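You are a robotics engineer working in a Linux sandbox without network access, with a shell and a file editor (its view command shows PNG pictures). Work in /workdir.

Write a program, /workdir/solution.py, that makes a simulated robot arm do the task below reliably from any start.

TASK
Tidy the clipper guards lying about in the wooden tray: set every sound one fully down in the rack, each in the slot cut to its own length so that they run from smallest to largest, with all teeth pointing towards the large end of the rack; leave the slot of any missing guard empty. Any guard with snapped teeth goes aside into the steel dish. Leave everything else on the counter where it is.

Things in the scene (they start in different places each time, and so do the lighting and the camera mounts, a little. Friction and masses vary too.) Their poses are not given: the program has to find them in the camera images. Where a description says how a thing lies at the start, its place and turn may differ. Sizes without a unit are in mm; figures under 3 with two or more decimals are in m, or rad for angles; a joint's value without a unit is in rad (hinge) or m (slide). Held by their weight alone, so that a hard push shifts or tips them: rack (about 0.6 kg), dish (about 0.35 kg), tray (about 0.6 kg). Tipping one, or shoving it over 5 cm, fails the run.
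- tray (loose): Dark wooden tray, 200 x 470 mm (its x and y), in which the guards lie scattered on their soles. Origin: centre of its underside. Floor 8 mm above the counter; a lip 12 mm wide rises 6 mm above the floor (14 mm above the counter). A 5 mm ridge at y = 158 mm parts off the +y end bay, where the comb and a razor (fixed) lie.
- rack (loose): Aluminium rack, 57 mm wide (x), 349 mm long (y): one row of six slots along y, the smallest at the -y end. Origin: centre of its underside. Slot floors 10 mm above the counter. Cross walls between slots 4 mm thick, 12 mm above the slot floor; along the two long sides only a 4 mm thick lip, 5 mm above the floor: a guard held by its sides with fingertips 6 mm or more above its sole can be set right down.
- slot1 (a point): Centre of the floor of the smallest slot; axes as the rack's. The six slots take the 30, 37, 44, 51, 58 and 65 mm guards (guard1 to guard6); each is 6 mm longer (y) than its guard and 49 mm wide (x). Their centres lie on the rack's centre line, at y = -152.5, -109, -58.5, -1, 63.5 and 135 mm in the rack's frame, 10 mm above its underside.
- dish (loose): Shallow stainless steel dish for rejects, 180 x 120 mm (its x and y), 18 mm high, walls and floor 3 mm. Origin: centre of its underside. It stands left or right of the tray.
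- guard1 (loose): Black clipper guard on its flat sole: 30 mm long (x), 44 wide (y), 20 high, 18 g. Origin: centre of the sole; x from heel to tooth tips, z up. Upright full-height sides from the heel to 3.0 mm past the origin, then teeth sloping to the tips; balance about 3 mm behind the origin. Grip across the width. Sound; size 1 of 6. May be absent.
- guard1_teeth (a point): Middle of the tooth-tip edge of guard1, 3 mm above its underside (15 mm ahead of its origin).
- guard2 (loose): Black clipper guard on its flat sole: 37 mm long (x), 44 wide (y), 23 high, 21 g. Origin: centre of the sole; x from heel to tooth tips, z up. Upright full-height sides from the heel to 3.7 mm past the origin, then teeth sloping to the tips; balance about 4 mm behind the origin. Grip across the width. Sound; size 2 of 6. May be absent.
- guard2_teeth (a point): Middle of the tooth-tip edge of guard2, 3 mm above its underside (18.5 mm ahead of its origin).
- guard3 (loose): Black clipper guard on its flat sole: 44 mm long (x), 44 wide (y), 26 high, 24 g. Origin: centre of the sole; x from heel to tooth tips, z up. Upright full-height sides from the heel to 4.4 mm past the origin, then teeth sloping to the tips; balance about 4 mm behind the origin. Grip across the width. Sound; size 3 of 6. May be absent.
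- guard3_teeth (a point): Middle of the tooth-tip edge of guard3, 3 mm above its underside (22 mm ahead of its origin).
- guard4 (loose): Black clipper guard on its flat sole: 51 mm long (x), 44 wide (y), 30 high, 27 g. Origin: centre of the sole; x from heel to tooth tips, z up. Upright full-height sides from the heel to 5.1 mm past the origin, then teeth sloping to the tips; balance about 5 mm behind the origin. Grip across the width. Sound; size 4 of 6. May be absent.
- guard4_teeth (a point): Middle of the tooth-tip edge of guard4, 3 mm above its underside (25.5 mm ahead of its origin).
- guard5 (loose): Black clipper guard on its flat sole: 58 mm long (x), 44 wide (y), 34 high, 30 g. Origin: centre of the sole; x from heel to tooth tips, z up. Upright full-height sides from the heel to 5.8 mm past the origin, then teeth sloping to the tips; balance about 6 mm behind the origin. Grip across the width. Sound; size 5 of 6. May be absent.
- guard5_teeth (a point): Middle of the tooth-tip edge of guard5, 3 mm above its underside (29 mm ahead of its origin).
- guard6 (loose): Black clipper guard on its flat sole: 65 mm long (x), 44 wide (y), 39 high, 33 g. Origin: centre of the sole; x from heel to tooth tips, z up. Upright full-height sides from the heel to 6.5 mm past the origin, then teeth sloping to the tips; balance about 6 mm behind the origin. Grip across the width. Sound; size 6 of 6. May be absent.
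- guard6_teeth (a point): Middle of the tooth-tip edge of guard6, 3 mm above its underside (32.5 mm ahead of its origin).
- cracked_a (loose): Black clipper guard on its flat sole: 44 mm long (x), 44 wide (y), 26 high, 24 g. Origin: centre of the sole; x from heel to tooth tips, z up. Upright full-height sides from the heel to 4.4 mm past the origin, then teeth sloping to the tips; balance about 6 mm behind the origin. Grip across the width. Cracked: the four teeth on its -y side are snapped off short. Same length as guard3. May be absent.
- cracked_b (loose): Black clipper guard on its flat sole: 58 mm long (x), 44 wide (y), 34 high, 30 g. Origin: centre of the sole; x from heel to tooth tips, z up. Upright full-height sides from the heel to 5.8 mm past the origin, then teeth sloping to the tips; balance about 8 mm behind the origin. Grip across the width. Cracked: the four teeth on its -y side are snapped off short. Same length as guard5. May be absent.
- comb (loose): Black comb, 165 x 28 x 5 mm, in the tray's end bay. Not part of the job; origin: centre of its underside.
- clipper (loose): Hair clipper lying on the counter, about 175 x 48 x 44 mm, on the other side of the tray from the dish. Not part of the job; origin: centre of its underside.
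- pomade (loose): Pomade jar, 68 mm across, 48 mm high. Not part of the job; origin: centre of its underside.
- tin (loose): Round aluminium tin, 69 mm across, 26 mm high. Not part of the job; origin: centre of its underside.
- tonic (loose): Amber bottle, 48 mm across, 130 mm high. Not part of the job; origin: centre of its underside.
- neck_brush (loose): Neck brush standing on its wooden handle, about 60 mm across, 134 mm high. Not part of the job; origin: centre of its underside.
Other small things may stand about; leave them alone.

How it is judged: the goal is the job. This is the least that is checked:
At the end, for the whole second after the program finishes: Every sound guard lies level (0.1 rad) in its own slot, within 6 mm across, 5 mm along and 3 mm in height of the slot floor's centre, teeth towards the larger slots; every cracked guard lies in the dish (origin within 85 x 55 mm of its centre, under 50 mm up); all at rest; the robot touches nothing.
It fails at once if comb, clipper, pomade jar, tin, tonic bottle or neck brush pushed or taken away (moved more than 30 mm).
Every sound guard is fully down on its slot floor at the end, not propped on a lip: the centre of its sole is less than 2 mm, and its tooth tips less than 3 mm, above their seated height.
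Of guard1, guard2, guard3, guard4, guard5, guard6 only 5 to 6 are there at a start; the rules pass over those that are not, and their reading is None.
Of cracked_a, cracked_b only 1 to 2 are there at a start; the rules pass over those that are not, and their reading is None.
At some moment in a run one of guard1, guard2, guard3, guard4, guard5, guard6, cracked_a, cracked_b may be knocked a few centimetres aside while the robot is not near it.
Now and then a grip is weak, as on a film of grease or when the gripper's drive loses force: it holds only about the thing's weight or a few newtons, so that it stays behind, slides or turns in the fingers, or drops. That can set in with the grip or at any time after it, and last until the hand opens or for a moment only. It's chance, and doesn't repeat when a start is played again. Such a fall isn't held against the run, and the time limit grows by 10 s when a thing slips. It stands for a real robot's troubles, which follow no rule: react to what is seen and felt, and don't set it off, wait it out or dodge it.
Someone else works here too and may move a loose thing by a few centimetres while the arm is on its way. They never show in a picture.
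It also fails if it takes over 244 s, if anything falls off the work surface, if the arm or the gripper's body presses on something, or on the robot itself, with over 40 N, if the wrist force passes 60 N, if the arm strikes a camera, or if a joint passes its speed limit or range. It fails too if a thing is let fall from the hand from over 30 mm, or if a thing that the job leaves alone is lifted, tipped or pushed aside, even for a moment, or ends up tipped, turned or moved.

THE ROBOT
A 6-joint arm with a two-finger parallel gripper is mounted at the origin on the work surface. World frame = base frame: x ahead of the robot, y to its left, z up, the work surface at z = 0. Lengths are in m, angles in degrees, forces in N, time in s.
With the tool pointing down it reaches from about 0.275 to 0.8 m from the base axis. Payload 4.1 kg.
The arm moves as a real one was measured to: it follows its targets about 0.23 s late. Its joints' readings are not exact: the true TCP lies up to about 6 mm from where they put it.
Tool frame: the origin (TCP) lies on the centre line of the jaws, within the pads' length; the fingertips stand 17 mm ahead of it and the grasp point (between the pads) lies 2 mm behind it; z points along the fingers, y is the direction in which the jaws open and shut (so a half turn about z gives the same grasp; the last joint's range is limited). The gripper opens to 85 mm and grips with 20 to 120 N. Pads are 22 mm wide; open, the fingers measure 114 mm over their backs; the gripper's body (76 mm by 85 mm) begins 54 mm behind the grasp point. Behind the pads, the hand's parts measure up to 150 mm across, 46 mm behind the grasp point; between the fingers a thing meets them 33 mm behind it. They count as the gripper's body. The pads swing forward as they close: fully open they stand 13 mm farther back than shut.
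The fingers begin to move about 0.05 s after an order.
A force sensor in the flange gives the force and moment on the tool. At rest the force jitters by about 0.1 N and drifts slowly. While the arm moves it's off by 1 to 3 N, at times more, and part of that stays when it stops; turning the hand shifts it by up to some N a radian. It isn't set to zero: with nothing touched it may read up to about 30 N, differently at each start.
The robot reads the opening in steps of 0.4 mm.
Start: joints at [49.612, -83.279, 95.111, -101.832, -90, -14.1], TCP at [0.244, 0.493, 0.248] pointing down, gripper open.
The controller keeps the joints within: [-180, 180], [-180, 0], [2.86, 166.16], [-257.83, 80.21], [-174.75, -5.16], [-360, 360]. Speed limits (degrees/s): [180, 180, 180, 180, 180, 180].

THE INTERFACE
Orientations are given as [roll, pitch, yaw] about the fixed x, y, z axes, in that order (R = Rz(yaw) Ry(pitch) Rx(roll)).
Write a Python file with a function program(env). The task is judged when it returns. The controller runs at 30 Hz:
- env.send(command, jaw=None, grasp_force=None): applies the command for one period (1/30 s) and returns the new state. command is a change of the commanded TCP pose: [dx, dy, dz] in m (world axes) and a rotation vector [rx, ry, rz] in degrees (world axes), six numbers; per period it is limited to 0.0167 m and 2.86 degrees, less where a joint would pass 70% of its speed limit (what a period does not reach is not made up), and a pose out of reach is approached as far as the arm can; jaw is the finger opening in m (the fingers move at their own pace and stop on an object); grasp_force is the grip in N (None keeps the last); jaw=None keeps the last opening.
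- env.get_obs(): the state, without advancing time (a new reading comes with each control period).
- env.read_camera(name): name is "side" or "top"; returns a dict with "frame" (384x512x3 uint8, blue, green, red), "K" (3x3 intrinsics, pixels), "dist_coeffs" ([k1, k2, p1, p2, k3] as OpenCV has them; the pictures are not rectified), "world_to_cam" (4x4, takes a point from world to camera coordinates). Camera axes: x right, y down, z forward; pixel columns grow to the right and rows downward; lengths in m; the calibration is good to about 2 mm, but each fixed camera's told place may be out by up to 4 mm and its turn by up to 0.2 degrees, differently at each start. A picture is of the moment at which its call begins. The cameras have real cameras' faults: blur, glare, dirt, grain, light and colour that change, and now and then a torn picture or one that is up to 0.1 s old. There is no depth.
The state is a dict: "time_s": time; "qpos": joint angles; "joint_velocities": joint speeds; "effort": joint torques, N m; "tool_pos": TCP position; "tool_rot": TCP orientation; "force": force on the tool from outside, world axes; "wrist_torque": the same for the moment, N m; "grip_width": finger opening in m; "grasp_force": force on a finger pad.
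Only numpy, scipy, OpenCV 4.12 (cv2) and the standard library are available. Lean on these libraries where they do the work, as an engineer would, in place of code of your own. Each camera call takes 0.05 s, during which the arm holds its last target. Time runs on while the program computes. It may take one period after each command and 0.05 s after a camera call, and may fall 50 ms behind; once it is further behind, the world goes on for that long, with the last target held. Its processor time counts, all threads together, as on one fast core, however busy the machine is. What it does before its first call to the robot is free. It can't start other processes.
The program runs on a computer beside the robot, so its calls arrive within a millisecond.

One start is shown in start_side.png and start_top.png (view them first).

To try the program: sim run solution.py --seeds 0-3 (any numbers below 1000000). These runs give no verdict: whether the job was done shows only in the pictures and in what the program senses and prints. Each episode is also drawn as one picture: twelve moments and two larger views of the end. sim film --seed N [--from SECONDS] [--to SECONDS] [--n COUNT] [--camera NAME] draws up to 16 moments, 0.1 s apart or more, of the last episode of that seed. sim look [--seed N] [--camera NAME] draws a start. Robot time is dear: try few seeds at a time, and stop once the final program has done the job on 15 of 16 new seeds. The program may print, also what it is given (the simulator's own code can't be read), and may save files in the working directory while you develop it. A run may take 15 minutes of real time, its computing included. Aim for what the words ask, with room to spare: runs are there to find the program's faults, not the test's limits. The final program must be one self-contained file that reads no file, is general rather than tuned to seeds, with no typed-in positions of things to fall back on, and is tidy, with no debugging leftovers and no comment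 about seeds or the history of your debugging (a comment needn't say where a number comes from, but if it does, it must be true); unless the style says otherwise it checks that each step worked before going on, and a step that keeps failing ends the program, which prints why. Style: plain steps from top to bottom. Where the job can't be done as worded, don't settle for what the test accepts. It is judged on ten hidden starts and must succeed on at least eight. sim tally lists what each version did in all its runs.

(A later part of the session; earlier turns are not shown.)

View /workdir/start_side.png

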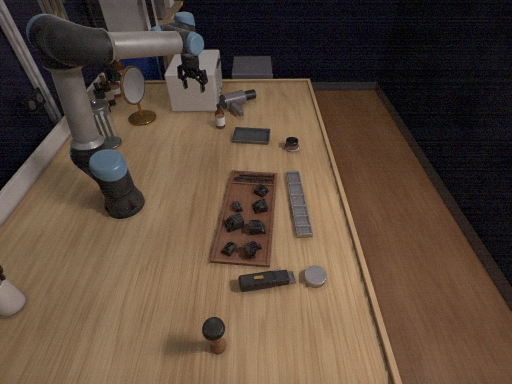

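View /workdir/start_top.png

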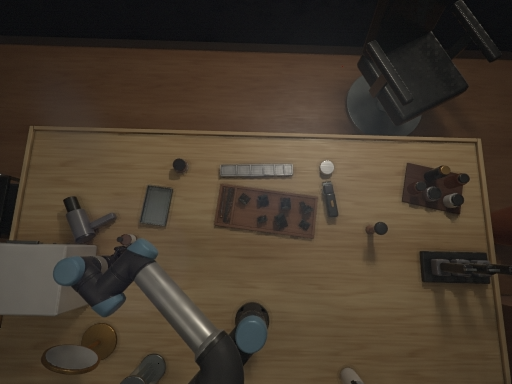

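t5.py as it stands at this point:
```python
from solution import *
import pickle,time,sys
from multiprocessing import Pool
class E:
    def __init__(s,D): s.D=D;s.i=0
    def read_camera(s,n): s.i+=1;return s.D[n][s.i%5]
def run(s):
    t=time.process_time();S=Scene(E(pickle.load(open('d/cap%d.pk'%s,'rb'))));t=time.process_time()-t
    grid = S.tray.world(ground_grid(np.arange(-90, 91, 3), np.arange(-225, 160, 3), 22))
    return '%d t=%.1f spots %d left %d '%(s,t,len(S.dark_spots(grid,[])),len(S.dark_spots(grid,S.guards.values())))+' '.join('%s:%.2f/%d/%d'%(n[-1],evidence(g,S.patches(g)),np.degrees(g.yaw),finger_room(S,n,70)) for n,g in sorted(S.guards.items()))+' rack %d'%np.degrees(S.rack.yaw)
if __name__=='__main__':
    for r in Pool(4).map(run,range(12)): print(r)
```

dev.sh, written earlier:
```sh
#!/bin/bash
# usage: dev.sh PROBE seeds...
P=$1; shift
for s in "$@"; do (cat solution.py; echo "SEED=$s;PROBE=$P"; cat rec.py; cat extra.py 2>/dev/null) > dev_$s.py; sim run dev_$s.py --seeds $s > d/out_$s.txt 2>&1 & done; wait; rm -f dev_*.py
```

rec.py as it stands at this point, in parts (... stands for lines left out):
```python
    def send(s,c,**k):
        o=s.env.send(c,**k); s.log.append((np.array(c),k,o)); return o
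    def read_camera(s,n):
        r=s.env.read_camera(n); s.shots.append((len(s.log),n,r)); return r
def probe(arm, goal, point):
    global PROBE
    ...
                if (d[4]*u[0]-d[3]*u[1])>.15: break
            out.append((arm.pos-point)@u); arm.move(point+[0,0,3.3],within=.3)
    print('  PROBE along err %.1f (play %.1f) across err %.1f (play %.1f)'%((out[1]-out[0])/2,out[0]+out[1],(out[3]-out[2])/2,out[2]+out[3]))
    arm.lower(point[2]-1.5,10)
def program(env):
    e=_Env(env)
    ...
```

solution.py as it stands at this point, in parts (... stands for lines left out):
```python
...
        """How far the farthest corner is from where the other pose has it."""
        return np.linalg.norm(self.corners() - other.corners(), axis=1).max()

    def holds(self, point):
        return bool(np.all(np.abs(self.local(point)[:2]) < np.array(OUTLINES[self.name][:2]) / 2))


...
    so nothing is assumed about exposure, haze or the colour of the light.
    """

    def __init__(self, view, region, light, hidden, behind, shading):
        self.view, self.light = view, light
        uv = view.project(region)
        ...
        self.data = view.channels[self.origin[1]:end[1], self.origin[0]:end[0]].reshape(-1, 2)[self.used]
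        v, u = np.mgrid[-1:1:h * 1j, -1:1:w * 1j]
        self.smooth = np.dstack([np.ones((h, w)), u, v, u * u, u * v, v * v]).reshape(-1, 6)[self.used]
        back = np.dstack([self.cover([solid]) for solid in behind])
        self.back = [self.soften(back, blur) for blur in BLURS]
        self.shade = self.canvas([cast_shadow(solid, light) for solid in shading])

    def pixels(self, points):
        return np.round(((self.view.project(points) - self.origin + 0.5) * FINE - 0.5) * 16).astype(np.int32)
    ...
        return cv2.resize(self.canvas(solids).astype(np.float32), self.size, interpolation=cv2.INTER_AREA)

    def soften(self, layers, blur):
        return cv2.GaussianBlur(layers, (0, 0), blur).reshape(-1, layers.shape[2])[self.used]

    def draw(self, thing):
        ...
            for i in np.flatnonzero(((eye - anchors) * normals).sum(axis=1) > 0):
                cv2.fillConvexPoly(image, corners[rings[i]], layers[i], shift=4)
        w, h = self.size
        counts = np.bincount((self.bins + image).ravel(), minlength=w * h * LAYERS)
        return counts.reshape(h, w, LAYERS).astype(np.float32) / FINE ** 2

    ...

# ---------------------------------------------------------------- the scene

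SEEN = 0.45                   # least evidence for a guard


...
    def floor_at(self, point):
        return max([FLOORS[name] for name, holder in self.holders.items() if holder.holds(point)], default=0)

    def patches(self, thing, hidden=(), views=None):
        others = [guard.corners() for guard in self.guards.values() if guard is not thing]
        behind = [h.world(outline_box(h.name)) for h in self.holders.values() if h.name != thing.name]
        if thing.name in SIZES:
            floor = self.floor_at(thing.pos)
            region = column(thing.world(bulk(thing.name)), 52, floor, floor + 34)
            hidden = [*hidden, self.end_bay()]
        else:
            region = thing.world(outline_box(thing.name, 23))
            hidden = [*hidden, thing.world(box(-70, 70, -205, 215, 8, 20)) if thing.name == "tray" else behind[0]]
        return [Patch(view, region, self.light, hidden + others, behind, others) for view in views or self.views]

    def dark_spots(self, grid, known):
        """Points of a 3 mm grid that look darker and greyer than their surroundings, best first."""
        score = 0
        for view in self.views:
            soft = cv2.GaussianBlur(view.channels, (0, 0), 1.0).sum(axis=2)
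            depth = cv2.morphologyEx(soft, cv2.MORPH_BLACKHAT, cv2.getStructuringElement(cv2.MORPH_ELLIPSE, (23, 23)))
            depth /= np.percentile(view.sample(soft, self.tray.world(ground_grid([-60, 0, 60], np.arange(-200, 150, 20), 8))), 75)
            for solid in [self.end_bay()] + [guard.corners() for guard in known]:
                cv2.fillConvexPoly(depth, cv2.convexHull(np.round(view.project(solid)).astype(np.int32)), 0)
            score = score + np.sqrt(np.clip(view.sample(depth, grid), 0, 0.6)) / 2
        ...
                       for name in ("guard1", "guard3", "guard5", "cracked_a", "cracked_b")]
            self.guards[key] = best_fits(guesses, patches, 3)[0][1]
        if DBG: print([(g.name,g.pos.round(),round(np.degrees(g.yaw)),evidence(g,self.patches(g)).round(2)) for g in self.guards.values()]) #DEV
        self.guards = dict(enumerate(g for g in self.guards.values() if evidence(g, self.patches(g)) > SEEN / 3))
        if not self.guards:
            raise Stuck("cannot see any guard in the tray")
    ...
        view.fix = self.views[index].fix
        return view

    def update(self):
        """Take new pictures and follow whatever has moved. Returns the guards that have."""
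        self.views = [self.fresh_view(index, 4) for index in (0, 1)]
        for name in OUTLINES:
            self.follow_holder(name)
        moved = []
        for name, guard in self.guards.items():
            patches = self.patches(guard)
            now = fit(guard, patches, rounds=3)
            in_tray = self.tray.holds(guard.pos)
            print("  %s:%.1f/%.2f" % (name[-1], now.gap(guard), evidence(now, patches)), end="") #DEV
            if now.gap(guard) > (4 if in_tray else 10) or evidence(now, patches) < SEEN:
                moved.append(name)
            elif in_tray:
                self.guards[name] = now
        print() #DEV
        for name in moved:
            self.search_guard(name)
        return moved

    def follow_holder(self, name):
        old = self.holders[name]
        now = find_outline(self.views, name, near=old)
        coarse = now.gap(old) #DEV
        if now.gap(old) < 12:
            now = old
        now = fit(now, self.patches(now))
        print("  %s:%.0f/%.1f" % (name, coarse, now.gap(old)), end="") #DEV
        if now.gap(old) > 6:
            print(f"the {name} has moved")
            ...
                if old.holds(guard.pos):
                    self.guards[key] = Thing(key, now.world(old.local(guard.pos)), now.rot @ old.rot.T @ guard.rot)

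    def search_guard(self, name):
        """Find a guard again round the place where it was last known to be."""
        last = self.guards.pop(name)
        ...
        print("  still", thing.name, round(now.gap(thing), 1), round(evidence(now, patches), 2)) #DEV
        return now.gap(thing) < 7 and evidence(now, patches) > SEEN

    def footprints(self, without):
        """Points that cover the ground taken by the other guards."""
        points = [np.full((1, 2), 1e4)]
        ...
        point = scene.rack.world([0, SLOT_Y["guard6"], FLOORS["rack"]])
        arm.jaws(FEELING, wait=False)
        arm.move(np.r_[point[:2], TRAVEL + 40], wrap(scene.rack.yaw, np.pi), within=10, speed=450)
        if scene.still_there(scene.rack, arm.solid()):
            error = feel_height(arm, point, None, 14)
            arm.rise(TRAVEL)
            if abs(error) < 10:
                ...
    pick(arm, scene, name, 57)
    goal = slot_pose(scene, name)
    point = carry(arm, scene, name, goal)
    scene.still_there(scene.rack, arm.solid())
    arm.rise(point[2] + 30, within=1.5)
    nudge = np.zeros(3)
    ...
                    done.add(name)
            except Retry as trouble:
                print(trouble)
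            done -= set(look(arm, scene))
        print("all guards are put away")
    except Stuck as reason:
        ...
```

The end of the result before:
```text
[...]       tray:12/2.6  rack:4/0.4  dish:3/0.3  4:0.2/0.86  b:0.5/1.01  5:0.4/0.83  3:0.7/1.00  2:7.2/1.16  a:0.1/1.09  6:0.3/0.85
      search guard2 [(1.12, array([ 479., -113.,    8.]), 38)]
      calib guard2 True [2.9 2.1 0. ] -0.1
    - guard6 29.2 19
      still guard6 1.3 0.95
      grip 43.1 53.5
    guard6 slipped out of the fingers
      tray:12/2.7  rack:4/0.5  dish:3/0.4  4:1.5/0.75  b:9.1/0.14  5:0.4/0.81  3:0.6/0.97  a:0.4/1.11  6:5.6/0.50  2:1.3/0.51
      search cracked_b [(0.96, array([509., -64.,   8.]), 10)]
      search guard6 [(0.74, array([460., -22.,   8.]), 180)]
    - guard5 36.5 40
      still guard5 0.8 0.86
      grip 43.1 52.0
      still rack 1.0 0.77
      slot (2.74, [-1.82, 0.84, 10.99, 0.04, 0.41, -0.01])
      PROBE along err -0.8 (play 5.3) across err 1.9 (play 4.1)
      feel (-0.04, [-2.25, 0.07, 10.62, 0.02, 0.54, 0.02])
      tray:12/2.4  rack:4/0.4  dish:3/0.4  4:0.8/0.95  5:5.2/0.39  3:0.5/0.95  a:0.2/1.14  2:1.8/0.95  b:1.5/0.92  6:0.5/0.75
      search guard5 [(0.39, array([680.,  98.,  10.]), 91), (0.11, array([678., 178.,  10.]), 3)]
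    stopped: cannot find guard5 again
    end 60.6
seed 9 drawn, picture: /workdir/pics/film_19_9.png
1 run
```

```bash
cd /workdir; python3 - <<'E'
s=open('solution.py').read()
# background from drawings of the holders
s=s.replace('''        back = np.dstack([self.cover([solid]) for solid in behind])
        self.back = [self.soften(back, blur) for blur in BLURS]
        self.shade = self.canvas([cast_shadow(solid, light) for solid in shading])
''','''        self.shade, self.clear = self.canvas([]), 1 - self.canvas([])
        back = np.dstack([self.smooth_zero] + [self.draw(thing)[..., SHADOW:] for thing in behind])
        back = back[..., back.any(axis=(0, 1)) | (np.arange(back.shape[2]) == 0)]
        self.back = [self.soften(np.ascontiguousarray(back), blur) for blur in BLURS]
        self.shade = self.canvas([cast_shadow(solid, light) for solid in shading])
        self.clear = 1 - self.canvas(before)
'''.replace("self.smooth_zero","np.zeros((h, w), np.float32)"))
s=s.replace("hidden, behind, shading):","hidden, behind, before, shading):")
s=s.replace("(self.bins + image)","(self.bins + image * self.clear)")
s=s.replace(".reshape(-1, layers.shape[2])[self.used]",".reshape(-1, layers.shape[2])[self.used]")
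a=s.index("    def patches(self, thing");b=s.index("    def dark_spots")
s=s[:a]+'''    def patches(self, thing, hidden=(), views=None):
        others = [guard.corners() for guard in self.guards.values() if guard is not thing]
        hidden, behind, walls = [*hidden, *others], [], []
        if thing.name in SIZES:
            floor = self.floor_at(thing.pos)
            region = column(thing.world(bulk(thing.name)), 52, floor, floor + 34)
            hidden.append(self.end_bay())
            behind = [holder for holder in self.holders.values() if holder.holds(thing.pos, margin=60)]
            if self.rack.holds(thing.pos):
                walls = [self.rack.world(wall) for wall in PARTS["rack"][-7:]]
        else:
            region = thing.world(outline_box(thing.name, 23))
            hidden.append(thing.world(box(-70, 70, -205, 215, 8, 20)) if thing is self.tray else self.tray.corners())
        patches = []
        for view in views or self.views:
            before = [wall for wall in walls if apart(wall.mean(axis=0), view.centre) < apart(thing.pos, view.centre) - 12]
            patches.append(Patch(view, region, self.light, hidden, behind, before, others))
        return patches

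'''+s[b:]
s=s.replace('''    def holds(self, point):
        return bool(np.all(np.abs(self.local(point)[:2]) < np.array(OUTLINES[self.name][:2]) / 2))''','''    def holds(self, point, margin=0):
        return bool(np.all(np.abs(self.local(point)[:2]) < np.array(OUTLINES[self.name][:2]) / 2 + margin))''')
a=s.index("    def update(self)");b=s.index("    def follow_holder")
s=s[:a]+'''    def update(self):
        """Take new pictures and follow whatever has moved. Returns the guards that have."""
        moved = set()
        for _ in range(3):
            self.views = [self.fresh_view(index, 4) for index in (0, 1)]
            for name in OUTLINES:
                self.follow_holder(name)
            strays = [name for name in self.guards if not self.follow_guard(name)]
            print() #DEV
            moved.update(strays)
            lost = self.search_guards(strays)
            if not lost:
                return moved
        raise Stuck(f"cannot find {' and '.join(lost)} again")

    def follow_guard(self, name):
        """Whether a guard is still where it was."""
        guard = self.guards[name]
        patches = self.patches(guard)
        now = fit(guard, patches, rounds=3)
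        print("  %s:%.1f/%.2f" % (name[-1], now.gap(guard), evidence(now, patches)), end="") #DEV
        if not self.tray.holds(guard.pos):
            return now.gap(guard) < 10 and evidence(now, patches) > GLIMPSED
        if now.gap(guard) < 4 and evidence(now, patches) > SEEN:
            self.guards[name] = now
        return self.guards[name] is now

'''+s[b:]
a=s.index("    def search_guard(self");b=s.index("    def footprints")
s=s[:a]+'''    def search_guards(self, names):
        """Find guards again round where they last were, the clearest first. Returns those not found."""
        last = {name: self.guards.pop(name) for name in names}
        lost = dict(last)
        while lost:
            gain, guard = max((self.search(old) for old in lost.values()), key=lambda pair: pair[0])
            if gain < GLIMPSED:
                break
            self.guards[guard.name] = guard
            del lost[guard.name]
        self.guards.update(lost)
        for name in names:
            self.guards[name] = fit(self.guards[name], self.patches(self.guards[name]))
        return [name for name in names if name in lost or
                evidence(self.guards[name], self.patches(self.guards[name])) < self.needed(self.guards[name])]

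    def needed(self, guard):
        """Evidence needed for a guard; it shows less well on metal than on wood."""
        return GLIMPSED if self.rack.holds(guard.pos) or self.dish.holds(guard.pos) else SEEN

    def search(self, old):
        """The best evidence for a guard near its old pose, and the pose that has it."""
        steps = np.arange(-105, 106, 3)
        spots = self.dark_spots(ground_grid(old.pos[0] + steps, old.pos[1] + steps, 20), self.guards.values())
        patches = self.patches(old)
        thing = fit(old, patches)
        found = [(evidence(thing, patches) + 0.08, thing)]
        for spot in spots[:3]:
            guesses = [resting(old.name, spot, rot, self.floor_at(spot)) for rot in headings(16)]
            patches = self.patches(guesses[0])
            thing = fit(best_fits(guesses, patches, 4)[0][1], patches)
            found.append((evidence(thing, patches), thing))
        print("  search", old.name, [(round(e, 2), t.pos.round(), round(np.degrees(t.yaw))) for e, t in found]) #DEV
        return max(found, key=lambda pair: pair[0])

    def still_there(self, thing, hand):
        """A last look from the side, with the hand above the thing: does no other place fit better?"""
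        patches = self.patches(thing, [hand], [self.fresh_view(1, 3)])
        elsewhere = [thing.moved(radius * rot[:, 0]) for radius in (12, 24, 36) for rot in headings(10)]
        rival_misfit, rival = best_fits(elsewhere, patches, 1)[0]
        now = fit(thing, patches, rounds=3)
        print("  still", thing.name, round(now.gap(thing), 1), round(evidence(now, patches), 2), round(rival.gap(thing)), round(rival_misfit - misfit(now, patches), 2)) #DEV
        if rival_misfit < misfit(now, patches) - 0.03:
            now = rival
        return apart(now.pos, thing.pos) < 6 and evidence(now, patches) > GLIMPSED

'''+s[b:]
s=s.replace("SEEN = 0.45                   # least evidence for a guard","SEEN = 0.45                   # least evidence for a guard in plain view\nGLIMPSED = 0.15               # and for one that is partly hidden").replace("> SEEN / 3))","> GLIMPSED))")
s=s.replace("done -= set(look(arm, scene))","done -= look(arm, scene)")
s=s.replace('''    scene.still_there(scene.rack, arm.solid())
    arm.rise(point[2] + 30''','''    scene.still_there(scene.rack, arm.solid())
    arm.rise(point[2] + 30''')
open('solution.py','w').write(s)
s=open('rec.py').read()
s=s.replace("s.shots.append((len(s.log),n,r))","s.shots.append((len(s.log),n,dict(r,frame=r['frame'][90:340,110:400].copy())))")
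s=s.replace("    arm.lower(point[2]-1.5,10)","""    if PROBE==0:
        c=point+goal.rot[:,1]*(out[2]-out[3])/2+goal.rot[:,0]*(out[0]-out[1])/2
        for sg in (1,-1):
            arm.move(c+[0,0,10],within=.7);arm.move(c+[0,0,10]+goal.rot[:,1]*3.6*sg)
            h,(fx,fy,fz,mx,my,_)=arm.lower(point[2]-1,13)
            print('  LIP',sg,round(h-point[2],1),np.round([fx,fy,fz,mx,my],2),(np.array([-my-.2075*fx,mx-.2075*fy,0])/fz*1000@goal.rot).round())
        arm.move(point+[0,0,10],within=.7)
    arm.lower(point[2]-1.5,10)""")
open('rec.py','w').write(s)
E
export OMP_NUM_THREADS=1 OPENBLAS_NUM_THREADS=1; python3 t5.py;  ./dev.sh 2 0 2 9; cat d/out_{0,2,9}.txt
```

```text
0 t=25.1 spots 8 left 0 a:0.92/166/7 b:0.96/-37/6 1:1.23/-42/20 2:1.10/-175/8 3:1.08/8/27 4:0.96/147/19 5:0.88/-4/41 6:0.96/-179/19 rack 1
1 t=22.3 spots 7 left 0 a:1.42/-148/17 b:1.00/-23/10 2:1.39/-139/24 3:1.36/-24/20 4:1.16/-167/17 5:1.11/-32/21 6:0.90/-165/55 rack 0
2 t=20.7 spots 6 left 1 a:1.15/-171/15 1:1.35/-19/23 2:1.13/158/45 3:1.13/-37/12 4:1.00/-171/27 5:1.01/-4/22 rack -3
3 t=22.3 spots 7 left 1 a:1.31/167/17 b:1.10/21/12 1:1.47/-45/33 3:1.27/-43/28 4:1.09/-173/18 5:0.97/-23/19 6:0.79/-160/30 rack -2
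4 t=18.2 spots 8 left 0 a:1.07/157/20 b:0.90/20/23 1:0.99/4/18 2:1.17/168/17 3:0.96/-22/18 4:0.84/-157/23 5:0.83/-8/18 6:0.86/-175/12 rack -2
5 t=15.0 spots 7 left 0 a:1.33/-147/9 1:1.50/10/8 2:1.31/-159/15 3:1.12/37/21 4:1.10/-173/14 5:0.97/31/17 6:0.89/-177/12 rack -3
6 t=14.9 spots 6 left 0 a:1.13/-163/0 2:1.03/-168/15 3:1.16/-38/6 4:0.84/161/45 5:0.89/26/7 6:0.78/153/23 rack -1
7 t=20.1 spots 8 left 1 a:1.44/-164/21 b:1.26/6/17 1:1.29/-18/13 2:1.06/146/19 3:1.32/13/17 4:1.10/146/33 5:0.97/-4/7 6:1.03/166/12 rack 2
8 t=23.7 spots 8 left 0 a:1.21/171/24 b:1.14/0/14 1:1.50/36/19 2:1.33/145/30 3:1.47/11/15 4:1.06/153/19 5:1.25/0/13 6:1.30/-141/25 rack -1
9 t=21.2 spots 7 left 0 a:1.15/-136/21 b:1.07/16/9 2:1.23/-141/18 3:0.98/42/21 4:0.88/-174/13 5:0.85/-24/32 6:0.89/176/21 rack 3
10 t=20.3 spots 7 left 0 a:0.83/169/19 b:0.91/5/27 1:1.28/-28/26 2:1.14/175/13 4:0.97/-156/17 5:1.16/-35/23 6:0.87/-159/21 rack 2
11 t=22.3 spots 8 left 0 a:1.10/-153/19 b:0.95/-32/9 1:1.05/33/24 2:1.05/163/9 3:1.04/23/17 4:0.96/139/10 5:1.01/7/16 6:0.85/138/21 rack -2
seed 0: ran (175.2 s, 13.8 s of it while the program computed)
  peaks (forces smoothed over 0.04 s; joint_speed as a share of its limit): {'wrist_N': 13.61, 'joint_speed': 0.56}; upsets: ['guard2 knocked at 53.1 s']
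  printed:
    found cracked_a, cracked_b, guard1, guard2, guard3, guard4, guard5, guard6
      still rack 0.6 1.34 3 0.08
      feel (1.75, [-3.36, -0.48, 11.08, -0.12, 0.84, -0.02])
      still guard1 0.9 1.57 1 0.0
      grip 42.3 51.2
      down (0.61, [-3.73, 1.03, 14.23, 0.38, 0.97, 0.01])
      tray:9/1.6  rack:3/0.1  dish:1/0.2  6:1.3/0.92  5:0.5/1.02  b:0.9/0.99  4:0.2/1.02  3:0.8/1.20  2:0.3/1.11  1:4.3/1.18  a:1.6/1.00
      search guard1 [(1.26, array([537., -76.,   8.]), 136), (1.13, array([537., -76.,   8.]), 135), (0.22, array([578.,  14.,   8.]), -3)]
      calib guard1 True [0.9 2.5 0. ] -2.1
    - guard6 28.0 13
      still guard6 2.3 0.82 4 0.01
      grip 43.1 53.4
      still rack 0.6 0.88 8 0.12
      slot (13.46, [-2.63, 1.24, 10.02, -0.03, 0.55, -0.03])
      contact [-29.   1.   0.] 0
      slot (1.88, [-2.33, -0.15, 11.11, 0.13, 0.42, 0.02])
      PROBE along err -1.3 (play 5.5) across err 0.7 (play 3.9)
      feel (0.05, [-2.92, -0.09, 10.1, -0.06, 0.64, 0.01])
      tray:9/1.9  rack:3/0.6  dish:1/0.2  6:1.8/0.27  5:0.3/1.04  b:0.5/1.00  4:0.9/0.83  3:5.5/0.33  2:12.6/0.16  a:0.2/0.96  1:0.3/1.17
      search guard3 [(0.43, array([464., 131.,   8.]), 12), (0.28, array([468., 129.,   8.]), 25)]
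      search guard2 [(0.35, array([551., 140.,   8.]), -166), (0.21, array([467., 130.,   8.]), 163)]
      search guard2 [(0.35, array([551., 140.,   8.]), -166), (1.25, array([509., 126.,   8.]), -168)]
    - guard5 53.6 47
      still guard5 1.8 0.92 4 0.15
      grip 43.1 53.4
      still rack 0.3 0.95 11 0.2
      slot (2.37, [-1.61, 0.73, 12.02, -0.02, 0.51, -0.01])
      PROBE along err -1.7 (play 5.7) across err 0.4 (play 4.6)
      LIP 1 7.2 [-1.75  0.34 10.64 -0.09  0.71] [-14.  33.   0.]
      LIP -1 7.3 [-1.88  0.17 11.37 -0.01  0.32] [-4. -6.  0.]
      feel (-0.05, [-2.04, -0.21, 10.01, -0.01, 0.64, 0.01])
      tray:9/2.2  rack:3/0.7  dish:1/0.2  6:3.7/0.37  5:2.1/0.28  b:0.1/0.99  4:1.0/1.04  a:0.3/1.01  1:0.6/1.16  3:0.1/1.02  2:0.1/1.18
    - cracked_b 82.2 12
      still cracked_b 2.0 0.87 2 0.01
      grip 43.1 53.0
      down (1.25, [-0.73, 1.62, 13.1, 0.21, 0.37, -0.01])
      tray:9/2.3  rack:3/0.7  dish:1/0.3  6:4.1/0.37  5:1.3/0.29  b:4.2/0.51  4:0.3/1.03  a:0.8/0.90  1:0.1/1.19  3:0.1/1.02  2:0.7/1.18
    - guard4 94.9 41
      still guard4 1.8 1.15 2 -0.01
      grip 43.1 53.0
      still rack 3.4 0.72 15 0.1
      slot (1.57, [-2.04, 0.04, 12.84, 0.22, 0.46, 0.03])
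      feel (-0.02, [-2.22, 0.11, 9.75, 0.08, 0.57, 0.01])
      tray:9/2.2  rack:3/0.3  dish:1/0.3  6:3.8/0.37  5:2.4/0.33  b:4.1/0.52  4:1.1/0.33  a:0.4/0.88  1:0.1/1.21  3:0.1/1.02  2:0.2/1.16
    - guard3 110.3 28
      still guard3 1.2 1.14 7 0.21
      grip 42.7 52.6
      still rack 2.0 0.74 12 0.1
      slot (2.39, [-2.23, 1.27, 12.31, 0.16, 0.54, -0.01])
      feel (-0.03, [-1.94, 0.41, 9.97, 0.12, 0.55, 0.0])
      tray:9/2.0  rack:3/0.6  dish:1/0.3  6:3.7/0.36  5:2.4/0.32  b:4.1/0.52  4:0.8/0.32  a:0.1/0.91  1:0.2/1.21  3:3.9/0.29  2:1.4/1.28
    - cracked_a 126.1 31
      still cracked_a 2.6 0.99 5 0.02
      grip 42.7 51.9
      down (0.61, [-1.96, 2.83, 16.89, 0.64, 0.65, -0.04])
      tray:9/1.8  rack:3/0.5  dish:1/0.3  6:3.8/0.36  5:2.5/0.33  b:4.2/0.48  4:0.7/0.32  a:3.1/0.58  1:0.3/1.23  3:4.3/0.28  2:0.2/1.29
    - guard2 138.8 134
      still guard2 1.4 1.43 2 0.01
      grip 42.7 51.7
      still rack 0.8 0.47 13 0.1
      slot (2.05, [-3.14, 0.28, 12.53, 0.21, 0.64, 0.02])
      feel (-0.02, [-2.58, 0.98, 10.29, 0.17, 0.58, 0.0])
      tray:9/2.1  rack:3/2.5  dish:1/0.2  6:3.6/0.37  5:2.8/0.33  b:4.1/0.50  4:0.7/0.33  a:3.2/0.56  1:0.2/1.22  3:2.6/0.20  2:2.4/0.40
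    - guard1 154.4 94
      still guard1 2.1 1.19 6 0.19
      grip 42.3 50.7
      still rack 5.0 0.19 37 -0.03
      slot (1.93, [-2.34, 0.32, 11.07, 0.19, 0.57, 0.01])
      feel (0.03, [-2.11, 0.55, 10.23, 0.18, 0.58, 0.0])
      tray:9/2.0  rack:3/7.4the rack has moved
      dish:1/0.3  6:6.5/0.35  5:6.5/0.30  b:4.0/0.49  4:7.7/0.23  a:3.3/0.57  1:5.0/0.16  3:6.0/0.11  2:2.2/0.09
      search guard3 [(0.14, array([690., -34.,  10.]), 93), (0.11, array([693., -44.,  10.]), 4), (0.09, array([694., -88.,  10.]), 2)]
      search guard2 [(0.13, array([693., -92.,  10.]), 88), (0.1, array([690., -37.,  10.]), -176), (0.09, array([697., -85.,  10.]), 3)]
      tray:9/2.0  rack:13/4.9  dish:1/0.3  6:6.7/0.35  5:6.5/0.30  b:4.1/0.47  4:6.3/0.28  a:3.0/0.57  1:6.7/0.15  3:0.8/0.13  2:0.9/0.10
      search guard3 [(0.13, array([689., -27.,  10.]), 92), (0.11, array([693., -44.,  10.]), 3), (0.09, array([694., -88.,  10.]), 2)]
      search guard2 [(0.14, array([693., -91.,  10.]), 88), (0.08, array([695., -43.,  10.]), 2), (0.09, array([697., -85.,  10.]), 2)]
      tray:9/2.1  rack:13/5.1  dish:1/0.3  6:6.8/0.35  5:7.1/0.29  b:4.1/0.46  4:6.4/0.28  a:3.0/0.55  1:5.6/0.14  3:0.4/0.12  2:0.3/0.10
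      search guard1 [(0.24, array([ 691., -130.,   10.]), 94), (0.07, array([692., -84.,  10.]), 179)]
      search guard3 [(0.14, array([689., -27.,  10.]), 92), (0.11, array([693., -45.,  10.]), 4), (0.08, array([694., -89.,  10.]), 1)]
      search guard2 [(0.13, array([693., -92.,  10.]), 89), (0.1, array([690., -38.,  10.]), -176), (0.07, array([697., -85.,  10.]), 3)]
      search guard3 [(0.14, array([689., -27.,  10.]), 92), (0.11, array([693., -45.,  10.]), 4), (0.09, array([694., -87.,  10.]), 3)]
      search guard2 [(0.15, array([693., -92.,  10.]), 89), (0.1, array([690., -38.,  10.]), -176), (0.09, array([697., -85.,  10.]), 2)]
    stopped: cannot find guard1 and guard3 and guard2 again
    end 173.7
seed 0 drawn, picture: /workdir/pics/film_20_0.png
1 run
seed 2: ran (150.75 s, 11.35 s of it while the program computed)
  peaks (forces smoothed over 0.04 s; joint_speed as a share of its limit): {'wrist_N': 12.16, 'joint_speed': 0.5}; upsets: ['rack was moved 19 mm at 8.7 s', 'cracked_a knocked at 47.8 s']
  printed:
    found cracked_a, guard1, guard2, guard3, guard4, guard5
      still rack 6.4 0.62 18 -0.8
      tray:12/0.2  rack:20/19.2the rack has moved
      dish:4/0.2  4:0.2/0.99  5:0.1/0.99  3:0.2/1.09  a:0.1/1.11  2:0.4/1.12  1:0.2/1.36
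      still rack 0.9 1.31 9 0.24
      feel (2.12, [-3.21, -0.57, 10.99, -0.14, 0.9, -0.01])
      still guard1 0.9 1.53 2 0.02
      grip 42.3 49.8
      down (0.98, [-2.04, 2.7, 14.58, 0.52, 0.53, -0.02])
      tray:12/0.1  rack:4/0.5  dish:4/0.2  4:0.3/1.01  5:0.3/0.94  3:0.5/1.07  a:0.3/1.16  2:0.6/1.12  1:7.2/1.35
      search guard1 [(1.43, array([ 448., -243.,    8.]), 159), (1.33, array([ 448., -243.,    8.]), 159)]
      calib guard1 True [3.9 2.9 0. ] -1.6
    - guard5 32.9 29
      still guard5 0.4 1.17 1 0.01
      grip 43.1 52.6
      still rack 1.3 1.02 11 0.19
      slot (2.78, [-2.02, 0.84, 11.22, 0.02, 0.58, -0.02])
      PROBE along err -2.6 (play 5.6) across err 0.1 (play 4.4)
      feel (-0.06, [-2.4, 0.24, 8.47, -0.0, 0.63, 0.0])
      tray:12/0.4  rack:5/0.3  dish:4/0.3  4:0.7/0.99  5:2.2/0.18  3:1.1/0.95  a:9.7/0.15  2:0.2/1.13  1:1.1/0.93
      search cracked_a [(0.25, array([ 526., -199.,    8.]), -157), (1.3, array([ 489., -176.,    8.]), -159)]
    - guard4 55.7 39
      still guard4 0.6 1.15 1 -0.0
      grip 43.1 52.6
      still rack 3.9 0.99 11 0.09
      slot (14.3, [-2.11, 1.1, 9.49, 0.1, 0.61, -0.03])
      contact [-15.  18.   0.] 0
      slot (2.82, [-2.62, -0.25, 11.51, 0.17, 0.62, 0.02])
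      PROBE along err -0.8 (play 6.0) across err 0.1 (play 4.7)
      LIP 1 7.0 [-4.21  0.87 13.62  0.21  1.39] [-0. 38.  0.]
      LIP -1 7.8 [-2.9  -0.12 11.32  0.15  0.65] [15.  5.  0.]
      feel (-0.18, [-3.17, 0.29, 10.84, 0.1, 0.85, 0.01])
      tray:12/0.4  rack:5/0.4  dish:4/0.3  4:2.8/0.18  5:2.5/0.26  3:0.3/1.12  2:0.5/1.10  1:1.4/1.26  a:0.2/1.31
    - guard3 85.1 44
      still guard3 1.7 1.07 2 0.01
      grip 42.7 52.5
      still rack 1.7 0.85 11 0.25
      slot (1.86, [-2.52, 0.63, 10.29, 0.17, 0.55, -0.02])
      feel (-0.19, [-2.97, 0.2, 10.62, 0.14, 0.71, 0.02])
      tray:5/0.5  rack:5/0.7  dish:4/0.3  4:3.2/0.15  5:2.5/0.26  3:2.0/0.26  2:0.3/1.12  1:0.3/1.30  a:0.3/1.30
    - cracked_a 101.8 39
      still cracked_a 1.1 1.41 2 -0.0
      grip 42.7 52.1
      down (1.75, [-1.72, 2.19, 10.86, 0.61, 0.4, -0.01])
      tray:12/0.5  rack:5/0.6  dish:4/0.3  4:3.0/0.16  5:2.1/0.27  3:2.1/0.23  2:0.4/1.16  1:0.4/1.31  a:1.3/0.50
    - guard2 115.0 131
      still guard2 1.5 1.07 2 0.0
      grip 42.7 51.5
      still rack 2.4 0.64 27 0.13
      slot (2.06, [-4.02, 0.84, 12.58, 0.21, 0.73, 0.01])
      feel (-0.19, [-2.9, 0.66, 10.58, 0.2, 0.73, 0.0])
      tray:12/0.5  rack:5/0.5  dish:4/0.3  4:3.2/0.17  5:2.0/0.28  3:2.6/0.16  2:1.9/0.24  1:0.4/1.29  a:1.6/0.49
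    - guard1 130.5 164
      still guard1 0.5 1.16 9 0.16
      grip 42.3 50.7
      still rack 1.2 0.28 7 0.01
      slot (2.47, [-2.81, 1.26, 11.93, 0.2, 0.71, -0.0])
      feel (-0.07, [-2.95, 0.74, 8.59, 0.19, 0.54, 0.02])
      tray:12/0.6  rack:5/1.9  dish:4/0.4  4:2.8/0.19  5:1.8/0.25  3:2.6/0.13  2:1.4/0.14  1:1.8/0.09  a:1.3/0.52
      search guard3 [(0.16, array([718., -50.,  10.]), 87), (0.1, array([721., -80.,  10.]), -2)]
      search guard2 [(0.07, array([716., -96.,  10.]), 87), (0.1, array([716., -75.,  10.]), -88), (0.04, array([ 718., -146.,   10.]), -11)]
      search guard1 [(0.1, array([ 714., -139.,   10.]), 89), (0.09, array([718., -75.,  10.]), -87), (0.04, array([ 719., -149.,   10.]), -14)]
      search guard2 [(0.08, array([ 716., -101.,   10.]), 89), (0.03, array([ 713., -139.,   10.]), -91)]
      search guard1 [(0.1, array([ 714., -139.,   10.]), 88), (0.04, array([ 714., -141.,   10.]), -90)]
      tray:12/0.6  rack:5/1.4  dish:4/0.4  4:2.6/0.16  5:2.0/0.25  a:1.4/0.50  3:0.9/0.17  2:0.3/0.12  1:0.2/0.09
      search guard2 [(0.11, array([716., -98.,  10.]), 87), (0.03, array([ 710., -140.,   10.]), -89), (0.05, array([719., -97.,  10.]), 3)]
      search guard1 [(0.1, array([ 713., -138.,   10.]), 88), (0.03, array([ 714., -142.,   10.]), -90)]
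      tray:12/0.5  rack:5/1.3  dish:4/0.3  4:3.1/0.18  5:2.1/0.26  a:1.6/0.51  3:0.6/0.17  2:0.6/0.13  1:0.2/0.11
      search guard2 [(0.07, array([716., -95.,  10.]), 88), (0.05, array([ 716., -145.,   10.]), -6), (0.04, array([719., -96.,  10.]), 2)]
      search guard1 [(0.12, array([ 713., -137.,   10.]), 92), (0.04, array([ 713., -141.,   10.]), -88), (0.04, array([726., -99.,  10.]), -5)]
    stopped: cannot find guard2 and guard1 again
    end 149.4
seed 2 drawn, picture: /workdir/pics/film_21_2.png
1 run
seed 9: ran (108.32 s, 37.58 s of it while the program computed)
  peaks (forces smoothed over 0.04 s; joint_speed as a share of its limit): {'wrist_N': 11.73, 'joint_speed': 0.52}; upsets: ['rack was moved 22 mm at 8.0 s', 'cracked_b knocked at 40.0 s']
  printed:
    found cracked_a, cracked_b, guard2, guard3, guard4, guard5, guard6
      still rack 4.9 0.31 23 -0.89
      tray:12/11.9the tray has moved
      rack:21/22.1the rack has moved
      dish:3/0.4  4:10.1/0.85  b:9.9/0.89  5:12.0/0.82  3:10.2/0.95  2:9.8/1.05  a:10.4/1.07  6:10.9/0.77
      search guard4 [(0.83, array([ 571., -185.,    8.]), -175), (0.67, array([ 571., -185.,    8.]), -175), (0.71, array([ 502., -212.,    8.]), -95), (0.5, array([ 556., -104.,    8.]), 17)]
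      search cracked_b [(0.86, array([ 556., -103.,    8.]), 17), (0.41, array([ 567., -165.,    8.]), 104), (0.39, array([458., -18.,   8.]), 163), (0.77, array([ 556., -103.,    8.]), 17)]
      search guard5 [(0.86, array([446.,  80.,   8.]), -22), (0.78, array([446.,  80.,   8.]), -23), (0.55, array([460., -22.,   8.]), 175), (0.63, array([539.,  78.,   8.]), -46)]
      search guard3 [(0.94, array([534.,  84.,   8.]), 43), (0.44, array([443.,  86.,   8.]), 67), (0.76, array([555.,  -8.,   8.]), 43), (0.85, array([534.,  84.,   8.]), 43)]
      search guard2 [(0.96, array([549., -12.,   8.]), -140), (0.18, array([471., -25.,   8.]), -86), (0.44, array([552., -97.,   8.]), -43), (0.86, array([549., -12.,   8.]), -141)]
      search cracked_a [(1.12, array([ 486., -208.,    8.]), -136), (0.4, array([ 573., -188.,    8.]), -70), (1.04, array([ 486., -209.,    8.]), -137), (0.51, array([ 557., -106.,    8.]), 13)]
      search guard6 [(0.79, array([460., -23.,   8.]), 178), (0.69, array([460., -23.,   8.]), 178), (0.59, array([560.,  -2.,   8.]), 46), (0.54, array([ 556., -116.,    8.]), -72)]
      search guard4 [(0.83, array([ 571., -185.,    8.]), -174), (0.67, array([ 571., -185.,    8.]), -175), (0.5, array([ 556., -104.,    8.]), 17), (-0.04, array([ 691., -116.,   10.]), 6)]
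      search cracked_b [(0.86, array([ 556., -103.,    8.]), 17), (0.41, array([ 567., -165.,    8.]), 103), (0.39, array([458., -18.,   8.]), 163), (0.77, array([ 556., -103.,    8.]), 17)]
      search guard5 [(0.86, array([446.,  80.,   8.]), -22), (0.78, array([446.,  80.,   8.]), -23), (0.55, array([460., -22.,   8.]), 175), (0.63, array([539.,  78.,   8.]), -46)]
      search guard3 [(0.94, array([534.,  84.,   8.]), 43), (0.44, array([443.,  86.,   8.]), 67), (0.76, array([555.,  -8.,   8.]), 43), (0.85, array([534.,  84.,   8.]), 43)]
      search guard2 [(0.96, array([549., -12.,   8.]), -140), (0.18, array([471., -25.,   8.]), -86), (0.44, array([552., -97.,   8.]), -43), (0.86, array([549., -12.,   8.]), -141)]
      search guard6 [(0.79, array([460., -23.,   8.]), 178), (0.69, array([460., -23.,   8.]), 178), (0.59, array([560.,  -2.,   8.]), 46), (0.54, array([ 556., -116.,    8.]), -72)]
      search guard4 [(0.83, array([ 571., -185.,    8.]), -174), (0.67, array([ 571., -185.,    8.]), -175), (0.52, array([ 555., -104.,    8.]), 14), (-0.04, array([ 691., -116.,   10.]), 6)]
      search cracked_b [(0.9, array([ 556., -103.,    8.]), 17), (0.41, array([ 567., -165.,    8.]), 103), (0.39, array([458., -18.,   8.]), 167), (0.87, array([ 556., -102.,    8.]), 17)]
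      search guard5 [(0.86, array([446.,  80.,   8.]), -22), (0.78, array([446.,  80.,   8.]), -23), (0.55, array([461., -23.,   8.]), 177), (0.68, array([540.,  78.,   8.]), -48)]
      search guard3 [(1.12, array([534.,  84.,   8.]), 43), (0.44, array([443.,  86.,   8.]), 67), (1.03, array([534.,  84.,   8.]), 43), (0.32, array([463., -19.,   8.]), -104)]
      search guard6 [(0.79, array([460., -23.,   8.]), 178), (0.69, array([460., -23.,   8.]), 178), (0.59, array([ 556., -118.,    8.]), -74), (0.55, array([447.,  73.,   8.]), 66)]
      search guard4 [(0.83, array([ 571., -185.,    8.]), -174), (0.67, array([ 571., -185.,    8.]), -175), (0.52, array([ 555., -104.,    8.]), 14), (-0.04, array([ 691., -116.,   10.]), 6)]
      search cracked_b [(0.9, array([ 556., -103.,    8.]), 17), (0.41, array([ 567., -165.,    8.]), 103), (0.39, array([458., -18.,   8.]), 167), (0.87, array([ 556., -102.,    8.]), 17)]
      search guard5 [(0.86, array([446.,  80.,   8.]), -22), (0.78, array([446.,  80.,   8.]), -23), (0.55, array([461., -23.,   8.]), 177)]
      search guard6 [(0.79, array([460., -23.,   8.]), 178), (0.69, array([460., -23.,   8.]), 178), (0.59, array([ 556., -118.,    8.]), -74), (0.56, array([447.,  73.,   8.]), 65)]
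      search guard4 [(0.93, array([ 571., -185.,    8.]), -175), (0.81, array([ 571., -185.,    8.]), -175), (-0.04, array([ 691., -116.,   10.]), 6)]
      search guard5 [(0.86, array([446.,  80.,   8.]), -22), (0.78, array([446.,  80.,   8.]), -23), (0.55, array([461., -23.,   8.]), 177)]
      search guard6 [(0.79, array([460., -23.,   8.]), 178), (0.69, array([460., -23.,   8.]), 178), (0.56, array([447.,  73.,   8.]), 65)]
      search guard5 [(0.86, array([446.,  80.,   8.]), -22), (0.78, array([446.,  80.,   8.]), -23), (0.55, array([461., -23.,   8.]), 177)]
      search guard6 [(0.79, array([460., -23.,   8.]), 178), (0.69, array([460., -23.,   8.]), 178), (0.56, array([447.,  73.,   8.]), 65)]
      search guard6 [(0.88, array([460., -24.,   8.]), 177), (0.8, array([460., -23.,   8.]), 176)]
      still rack 0.1 1.17 1 0.01
      feel (1.67, [-2.99, -0.35, 10.73, -0.12, 0.76, -0.02])
      still guard2 1.7 1.11 1 -0.01
      grip 42.7 52.0
      down (0.23, [-2.24, 1.94, 13.87, 0.38, 0.59, 0.03])
      tray:4/11.8the tray has moved
      rack:4/0.7  dish:3/0.4  a:8.3/0.96  2:12.9/0.51  3:9.1/0.98  b:2.1/0.09  4:11.1/0.89  5:8.6/0.77  6:9.4/0.51
      search cracked_a [(0.93, array([ 486., -208.,    8.]), -135), (0.52, array([ 573., -188.,    8.]), -67), (1.0, array([ 486., -209.,    8.]), -136), (0.37, array([ 487., -111.,    8.]), 43)]
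      search guard2 [(0.57, array([ 480., -113.,    8.]), 39), (0.16, array([455., -29.,   8.]), 106), (0.12, array([493., -76.,   8.]), -134), (0.6, array([ 572., -185.,    8.]), -80)]
      search guard3 [(1.16, array([535.,  84.,   8.]), 44), (0.47, array([443.,  85.,   8.]), 67), (0.98, array([535.,  84.,   8.]), 43), (0.36, array([462.,  -7.,   8.]), -106)]
      search cracked_b [(0.18, array([551., -90.,   8.]), 19), (0.27, array([457., -17.,   8.]), 172), (0.19, array([495., -65.,   8.]), 141), (0.57, array([ 565., -164.,    8.]), 109)]
      search guard4 [(1.22, array([ 571., -185.,    8.]), -174), (0.95, array([ 571., -186.,    8.]), -174), (0.65, array([ 501., -208.,    8.]), 84), (0.33, array([483., -90.,   8.]), -16)]
      search guard5 [(1.01, array([446.,  80.,   8.]), -23), (0.71, array([446.,  80.,   8.]), -23), (0.65, array([540.,  78.,   8.]), -49), (0.48, array([459.,  -8.,   8.]), 177)]
      search guard6 [(0.58, array([458., -16.,   8.]), -171), (0.44, array([445.,  80.,   8.]), -24), (0.42, array([460., -22.,   8.]), -175), (0.24, array([487., -62.,   8.]), 151)]
      search cracked_a [(0.99, array([ 486., -208.,    8.]), -135), (1.02, array([ 486., -209.,    8.]), -137), (0.37, array([ 487., -111.,    8.]), 43)]
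      search guard2 [(0.57, array([ 480., -113.,    8.]), 39), (0.16, array([455., -29.,   8.]), 106), (0.12, array([493., -76.,   8.]), -134), (0.74, array([ 496., -209.,    8.]), -6)]
      search guard3 [(1.16, array([535.,  84.,   8.]), 44), (0.47, array([443.,  85.,   8.]), 67), (0.98, array([535.,  84.,   8.]), 43), (0.36, array([462.,  -7.,   8.]), -106)]
      search cracked_b [(0.18, array([551., -90.,   8.]), 19), (0.27, array([457., -17.,   8.]), 172), (0.19, array([495., -65.,   8.]), 141), (0.55, array([ 484., -200.,    8.]), -112)]
      search guard5 [(1.01, array([446.,  80.,   8.]), -23), (0.71, array([446.,  80.,   8.]), -23), (0.65, array([540.,  78.,   8.]), -49), (0.48, array([459.,  -8.,   8.]), 177)]
      search guard6 [(0.58, array([458., -16.,   8.]), -171), (0.44, array([445.,  80.,   8.]), -24), (0.42, array([460., -22.,   8.]), -175), (0.24, array([487., -62.,   8.]), 151)]
      search cracked_a [(0.99, array([ 486., -208.,    8.]), -135), (1.02, array([ 486., -209.,    8.]), -137), (0.37, array([ 487., -111.,    8.]), 43)]
      search guard2 [(0.57, array([ 480., -113.,    8.]), 39), (0.16, array([455., -29.,   8.]), 106), (0.12, array([493., -76.,   8.]), -134), (0.74, array([ 496., -209.,    8.]), -6)]
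      search cracked_b [(0.18, array([551., -90.,   8.]), 19), (0.27, array([457., -17.,   8.]), 172), (0.19, array([495., -65.,   8.]), 141), (0.55, array([ 484., -200.,    8.]), -112)]
      search guard5 [(1.01, array([446.,  80.,   8.]), -23), (0.71, array([446.,  80.,   8.]), -22), (0.48, array([458.,  -8.,   8.]), 177)]
      search guard6 [(0.58, array([458., -16.,   8.]), -171), (0.44, array([445.,  80.,   8.]), -23), (0.42, array([460., -22.,   8.]), -175), (0.24, array([487., -62.,   8.]), 151)]
      search guard2 [(0.57, array([ 480., -113.,    8.]), 38), (0.16, array([455., -29.,   8.]), 106), (0.12, array([493., -76.,   8.]), -134)]
      search cracked_b [(0.18, array([551., -90.,   8.]), 19), (0.27, array([457., -17.,   8.]), 172), (0.19, array([495., -65.,   8.]), 141)]
      search guard5 [(1.01, array([446.,  80.,   8.]), -23), (0.71, array([446.,  80.,   8.]), -22), (0.48, array([458.,  -8.,   8.]), 177)]
      search guard6 [(0.58, array([458., -16.,   8.]), -171), (0.44, array([445.,  80.,   8.]), -23), (0.42, array([460., -22.,   8.]), -175), (0.24, array([487., -62.,   8.]), 151)]
      search guard2 [(0.57, array([ 480., -113.,    8.]), 38), (0.1, array([465., -28.,   8.]), 1), (0.12, array([493., -76.,   8.]), -134)]
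      search cracked_b [(0.18, array([551., -90.,   8.]), 19), (0.28, array([456., -16.,   8.]), 171), (0.19, array([495., -65.,   8.]), 141)]
      search guard6 [(0.66, array([460., -19.,   8.]), -176), (0.49, array([460., -21.,   8.]), -176), (0.24, array([487., -62.,   8.]), 151)]
      search guard2 [(0.58, array([ 480., -114.,    8.]), 33), (0.15, array([494., -83.,   8.]), -28)]
      search cracked_b [(0.19, array([549., -86.,   8.]), 31), (0.23, array([ 489., -100.,    8.]), -42)]
      search cracked_b [(0.18, array([550., -90.,   8.]), 18), (0.89, array([509., -62.,   8.]), 11)]
      calib guard2 True [2.5 2.3 0. ] 0.3
    - guard5 41.3 40
      still guard5 2.2 0.88 2 0.0
      grip 43.1 52.0
      still rack 0.9 0.77 10 0.12
      slot (2.58, [-2.81, 1.64, 13.39, 0.03, 0.49, -0.04])
      PROBE along err -1.5 (play 5.1) across err 1.3 (play 3.8)
      feel (-0.01, [-2.23, 0.46, 10.14, 0.02, 0.55, 0.0])
      tray:12/11.2the tray has moved
      rack:4/0.3  dish:3/0.3  4:11.5/1.03  3:10.7/1.06  a:9.9/1.02  5:3.4/0.34  6:11.9/0.64  2:9.9/0.89  b:9.8/0.65
      search guard4 [(1.11, array([ 571., -185.,    8.]), -174), (0.96, array([ 571., -185.,    8.]), -174), (0.68, array([ 502., -213.,    8.]), -96), (0.34, array([ 489., -112.,    8.]), 42)]
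      search guard3 [(1.14, array([534.,  84.,   8.]), 43), (1.04, array([534.,  84.,   8.]), 43), (0.25, array([462., -16.,   8.]), -109)]
      search cracked_a [(1.1, array([ 486., -209.,    8.]), -136), (0.54, array([ 573., -188.,    8.]), -69), (0.97, array([ 486., -209.,    8.]), -136), (0.48, array([ 488., -112.,    8.]), 43)]
      search guard6 [(0.61, array([460., -23.,   8.]), -175), (0.52, array([460., -23.,   8.]), -175), (0.25, array([500., -66.,   8.]), 130), (0.67, array([530.,  69.,   8.]), 51)]
      search guard2 [(0.57, array([ 479., -112.,    8.]), 37), (0.58, array([ 572., -186.,    8.]), -81), (0.25, array([456., -48.,   8.]), 153), (0.13, array([494., -74.,   8.]), -130)]
      search cracked_b [(0.33, array([508., -66.,   8.]), 8), (0.29, array([457., -10.,   8.]), 174), (0.25, array([503., -67.,   8.]), 127), (0.57, array([ 574., -166.,    8.]), 79)]
      search guard4 [(1.11, array([ 571., -185.,    8.]), -174), (0.96, array([ 571., -185.,    8.]), -174), (0.68, array([ 502., -213.,    8.]), -96), (0.34, array([ 489., -112.,    8.]), 42)]
      search cracked_a [(1.1, array([ 486., -209.,    8.]), -136), (0.54, array([ 573., -188.,    8.]), -69), (0.97, array([ 486., -209.,    8.]), -136), (0.48, array([ 488., -112.,    8.]), 43)]
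      search guard6 [(0.61, array([460., -23.,   8.]), -175), (0.52, array([460., -23.,   8.]), -175), (0.25, array([500., -66.,   8.]), 130)]
      search guard2 [(0.57, array([ 479., -112.,    8.]), 37), (0.58, array([ 572., -186.,    8.]), -81), (0.25, array([456., -48.,   8.]), 153), (0.13, array([494., -74.,   8.]), -130)]
      search cracked_b [(0.33, array([508., -66.,   8.]), 8), (0.29, array([457., -10.,   8.]), 174), (0.25, array([503., -67.,   8.]), 127), (0.57, array([ 574., -166.,    8.]), 79)]
      search cracked_a [(1.1, array([ 486., -209.,    8.]), -136), (1.0, array([ 486., -208.,    8.]), -136), (0.48, array([ 488., -112.,    8.]), 38)]
      search guard6 [(0.61, array([460., -23.,   8.]), -175), (0.52, array([460., -23.,   8.]), -175), (0.25, array([500., -66.,   8.]), 130)]
      search guard2 [(0.57, array([ 479., -112.,    8.]), 37), (0.25, array([456., -48.,   8.]), 153), (0.13, array([494., -74.,   8.]), -130), (0.75, array([ 497., -210.,    8.]), -6)]
      search cracked_b [(0.33, array([508., -66.,   8.]), 8), (0.29, array([457., -10.,   8.]), 174), (0.25, array([503., -67.,   8.]), 127)]
      search guard6 [(0.61, array([460., -23.,   8.]), -175), (0.52, array([460., -23.,   8.]), -175), (0.25, array([500., -66.,   8.]), 130)]
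      search guard2 [(0.61, array([ 480., -113.,    8.]), 37), (0.25, array([456., -48.,   8.]), 153), (0.13, array([494., -74.,   8.]), -130)]
      search cracked_b [(0.33, array([508., -66.,   8.]), 8), (0.29, array([457., -10.,   8.]), 174), (0.25, array([503., -67.,   8.]), 127)]
      search guard2 [(0.61, array([ 480., -114.,    8.]), 32), (0.15, array([495., -81.,   8.]), -27)]
      search cracked_b [(0.52, array([507., -63.,   8.]), 7), (0.21, array([491., -97.,   8.]), -49)]
      search cracked_b [(1.03, array([508., -62.,   8.]), 11), (0.97, array([508., -62.,   8.]), 11)]
    - guard4 77.7 53
      still guard4 0.8 0.97 1 0.01
      grip 43.1 53.1
      still rack 4.5 0.78 12 0.12
      slot (1.24, [-3.23, -0.19, 13.5, 0.15, 0.62, 0.02])
      PROBE along err -0.0 (play 11.3) across err 1.0 (play 4.7)
    Traceback (most recent call last):
      File "/workdir/dev_9.py", line 967, in program
        try: _program(e)
             ~~~~~~~~^^^
      File "/workdir/dev_9.py", line 923, in program
        elif put_in_slot(arm, scene, name):
             ~~~~~~~~~~~^^^^^^^^^^^^^^^^^^
      File "/workdir/dev_9.py", line 892, in put_in_slot
        probe(arm, goal, point + nudge) #DEV
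        ~~~~~^^^^^^^^^^^^^^^^^^^^^^^^^^
      File "/workdir/dev_9.py", line 961, in probe
        h,(fx,fy,fz,mx,my,_)=arm.lower(point[2]-1,13)
        ^^^^^^^^^^^^^^^^^^^^
    TypeError: cannot unpack non-iterable NoneType object
    
    end 106.9
seed 9 drawn, picture: /workdir/pics/film_22_9.png
1 run
```

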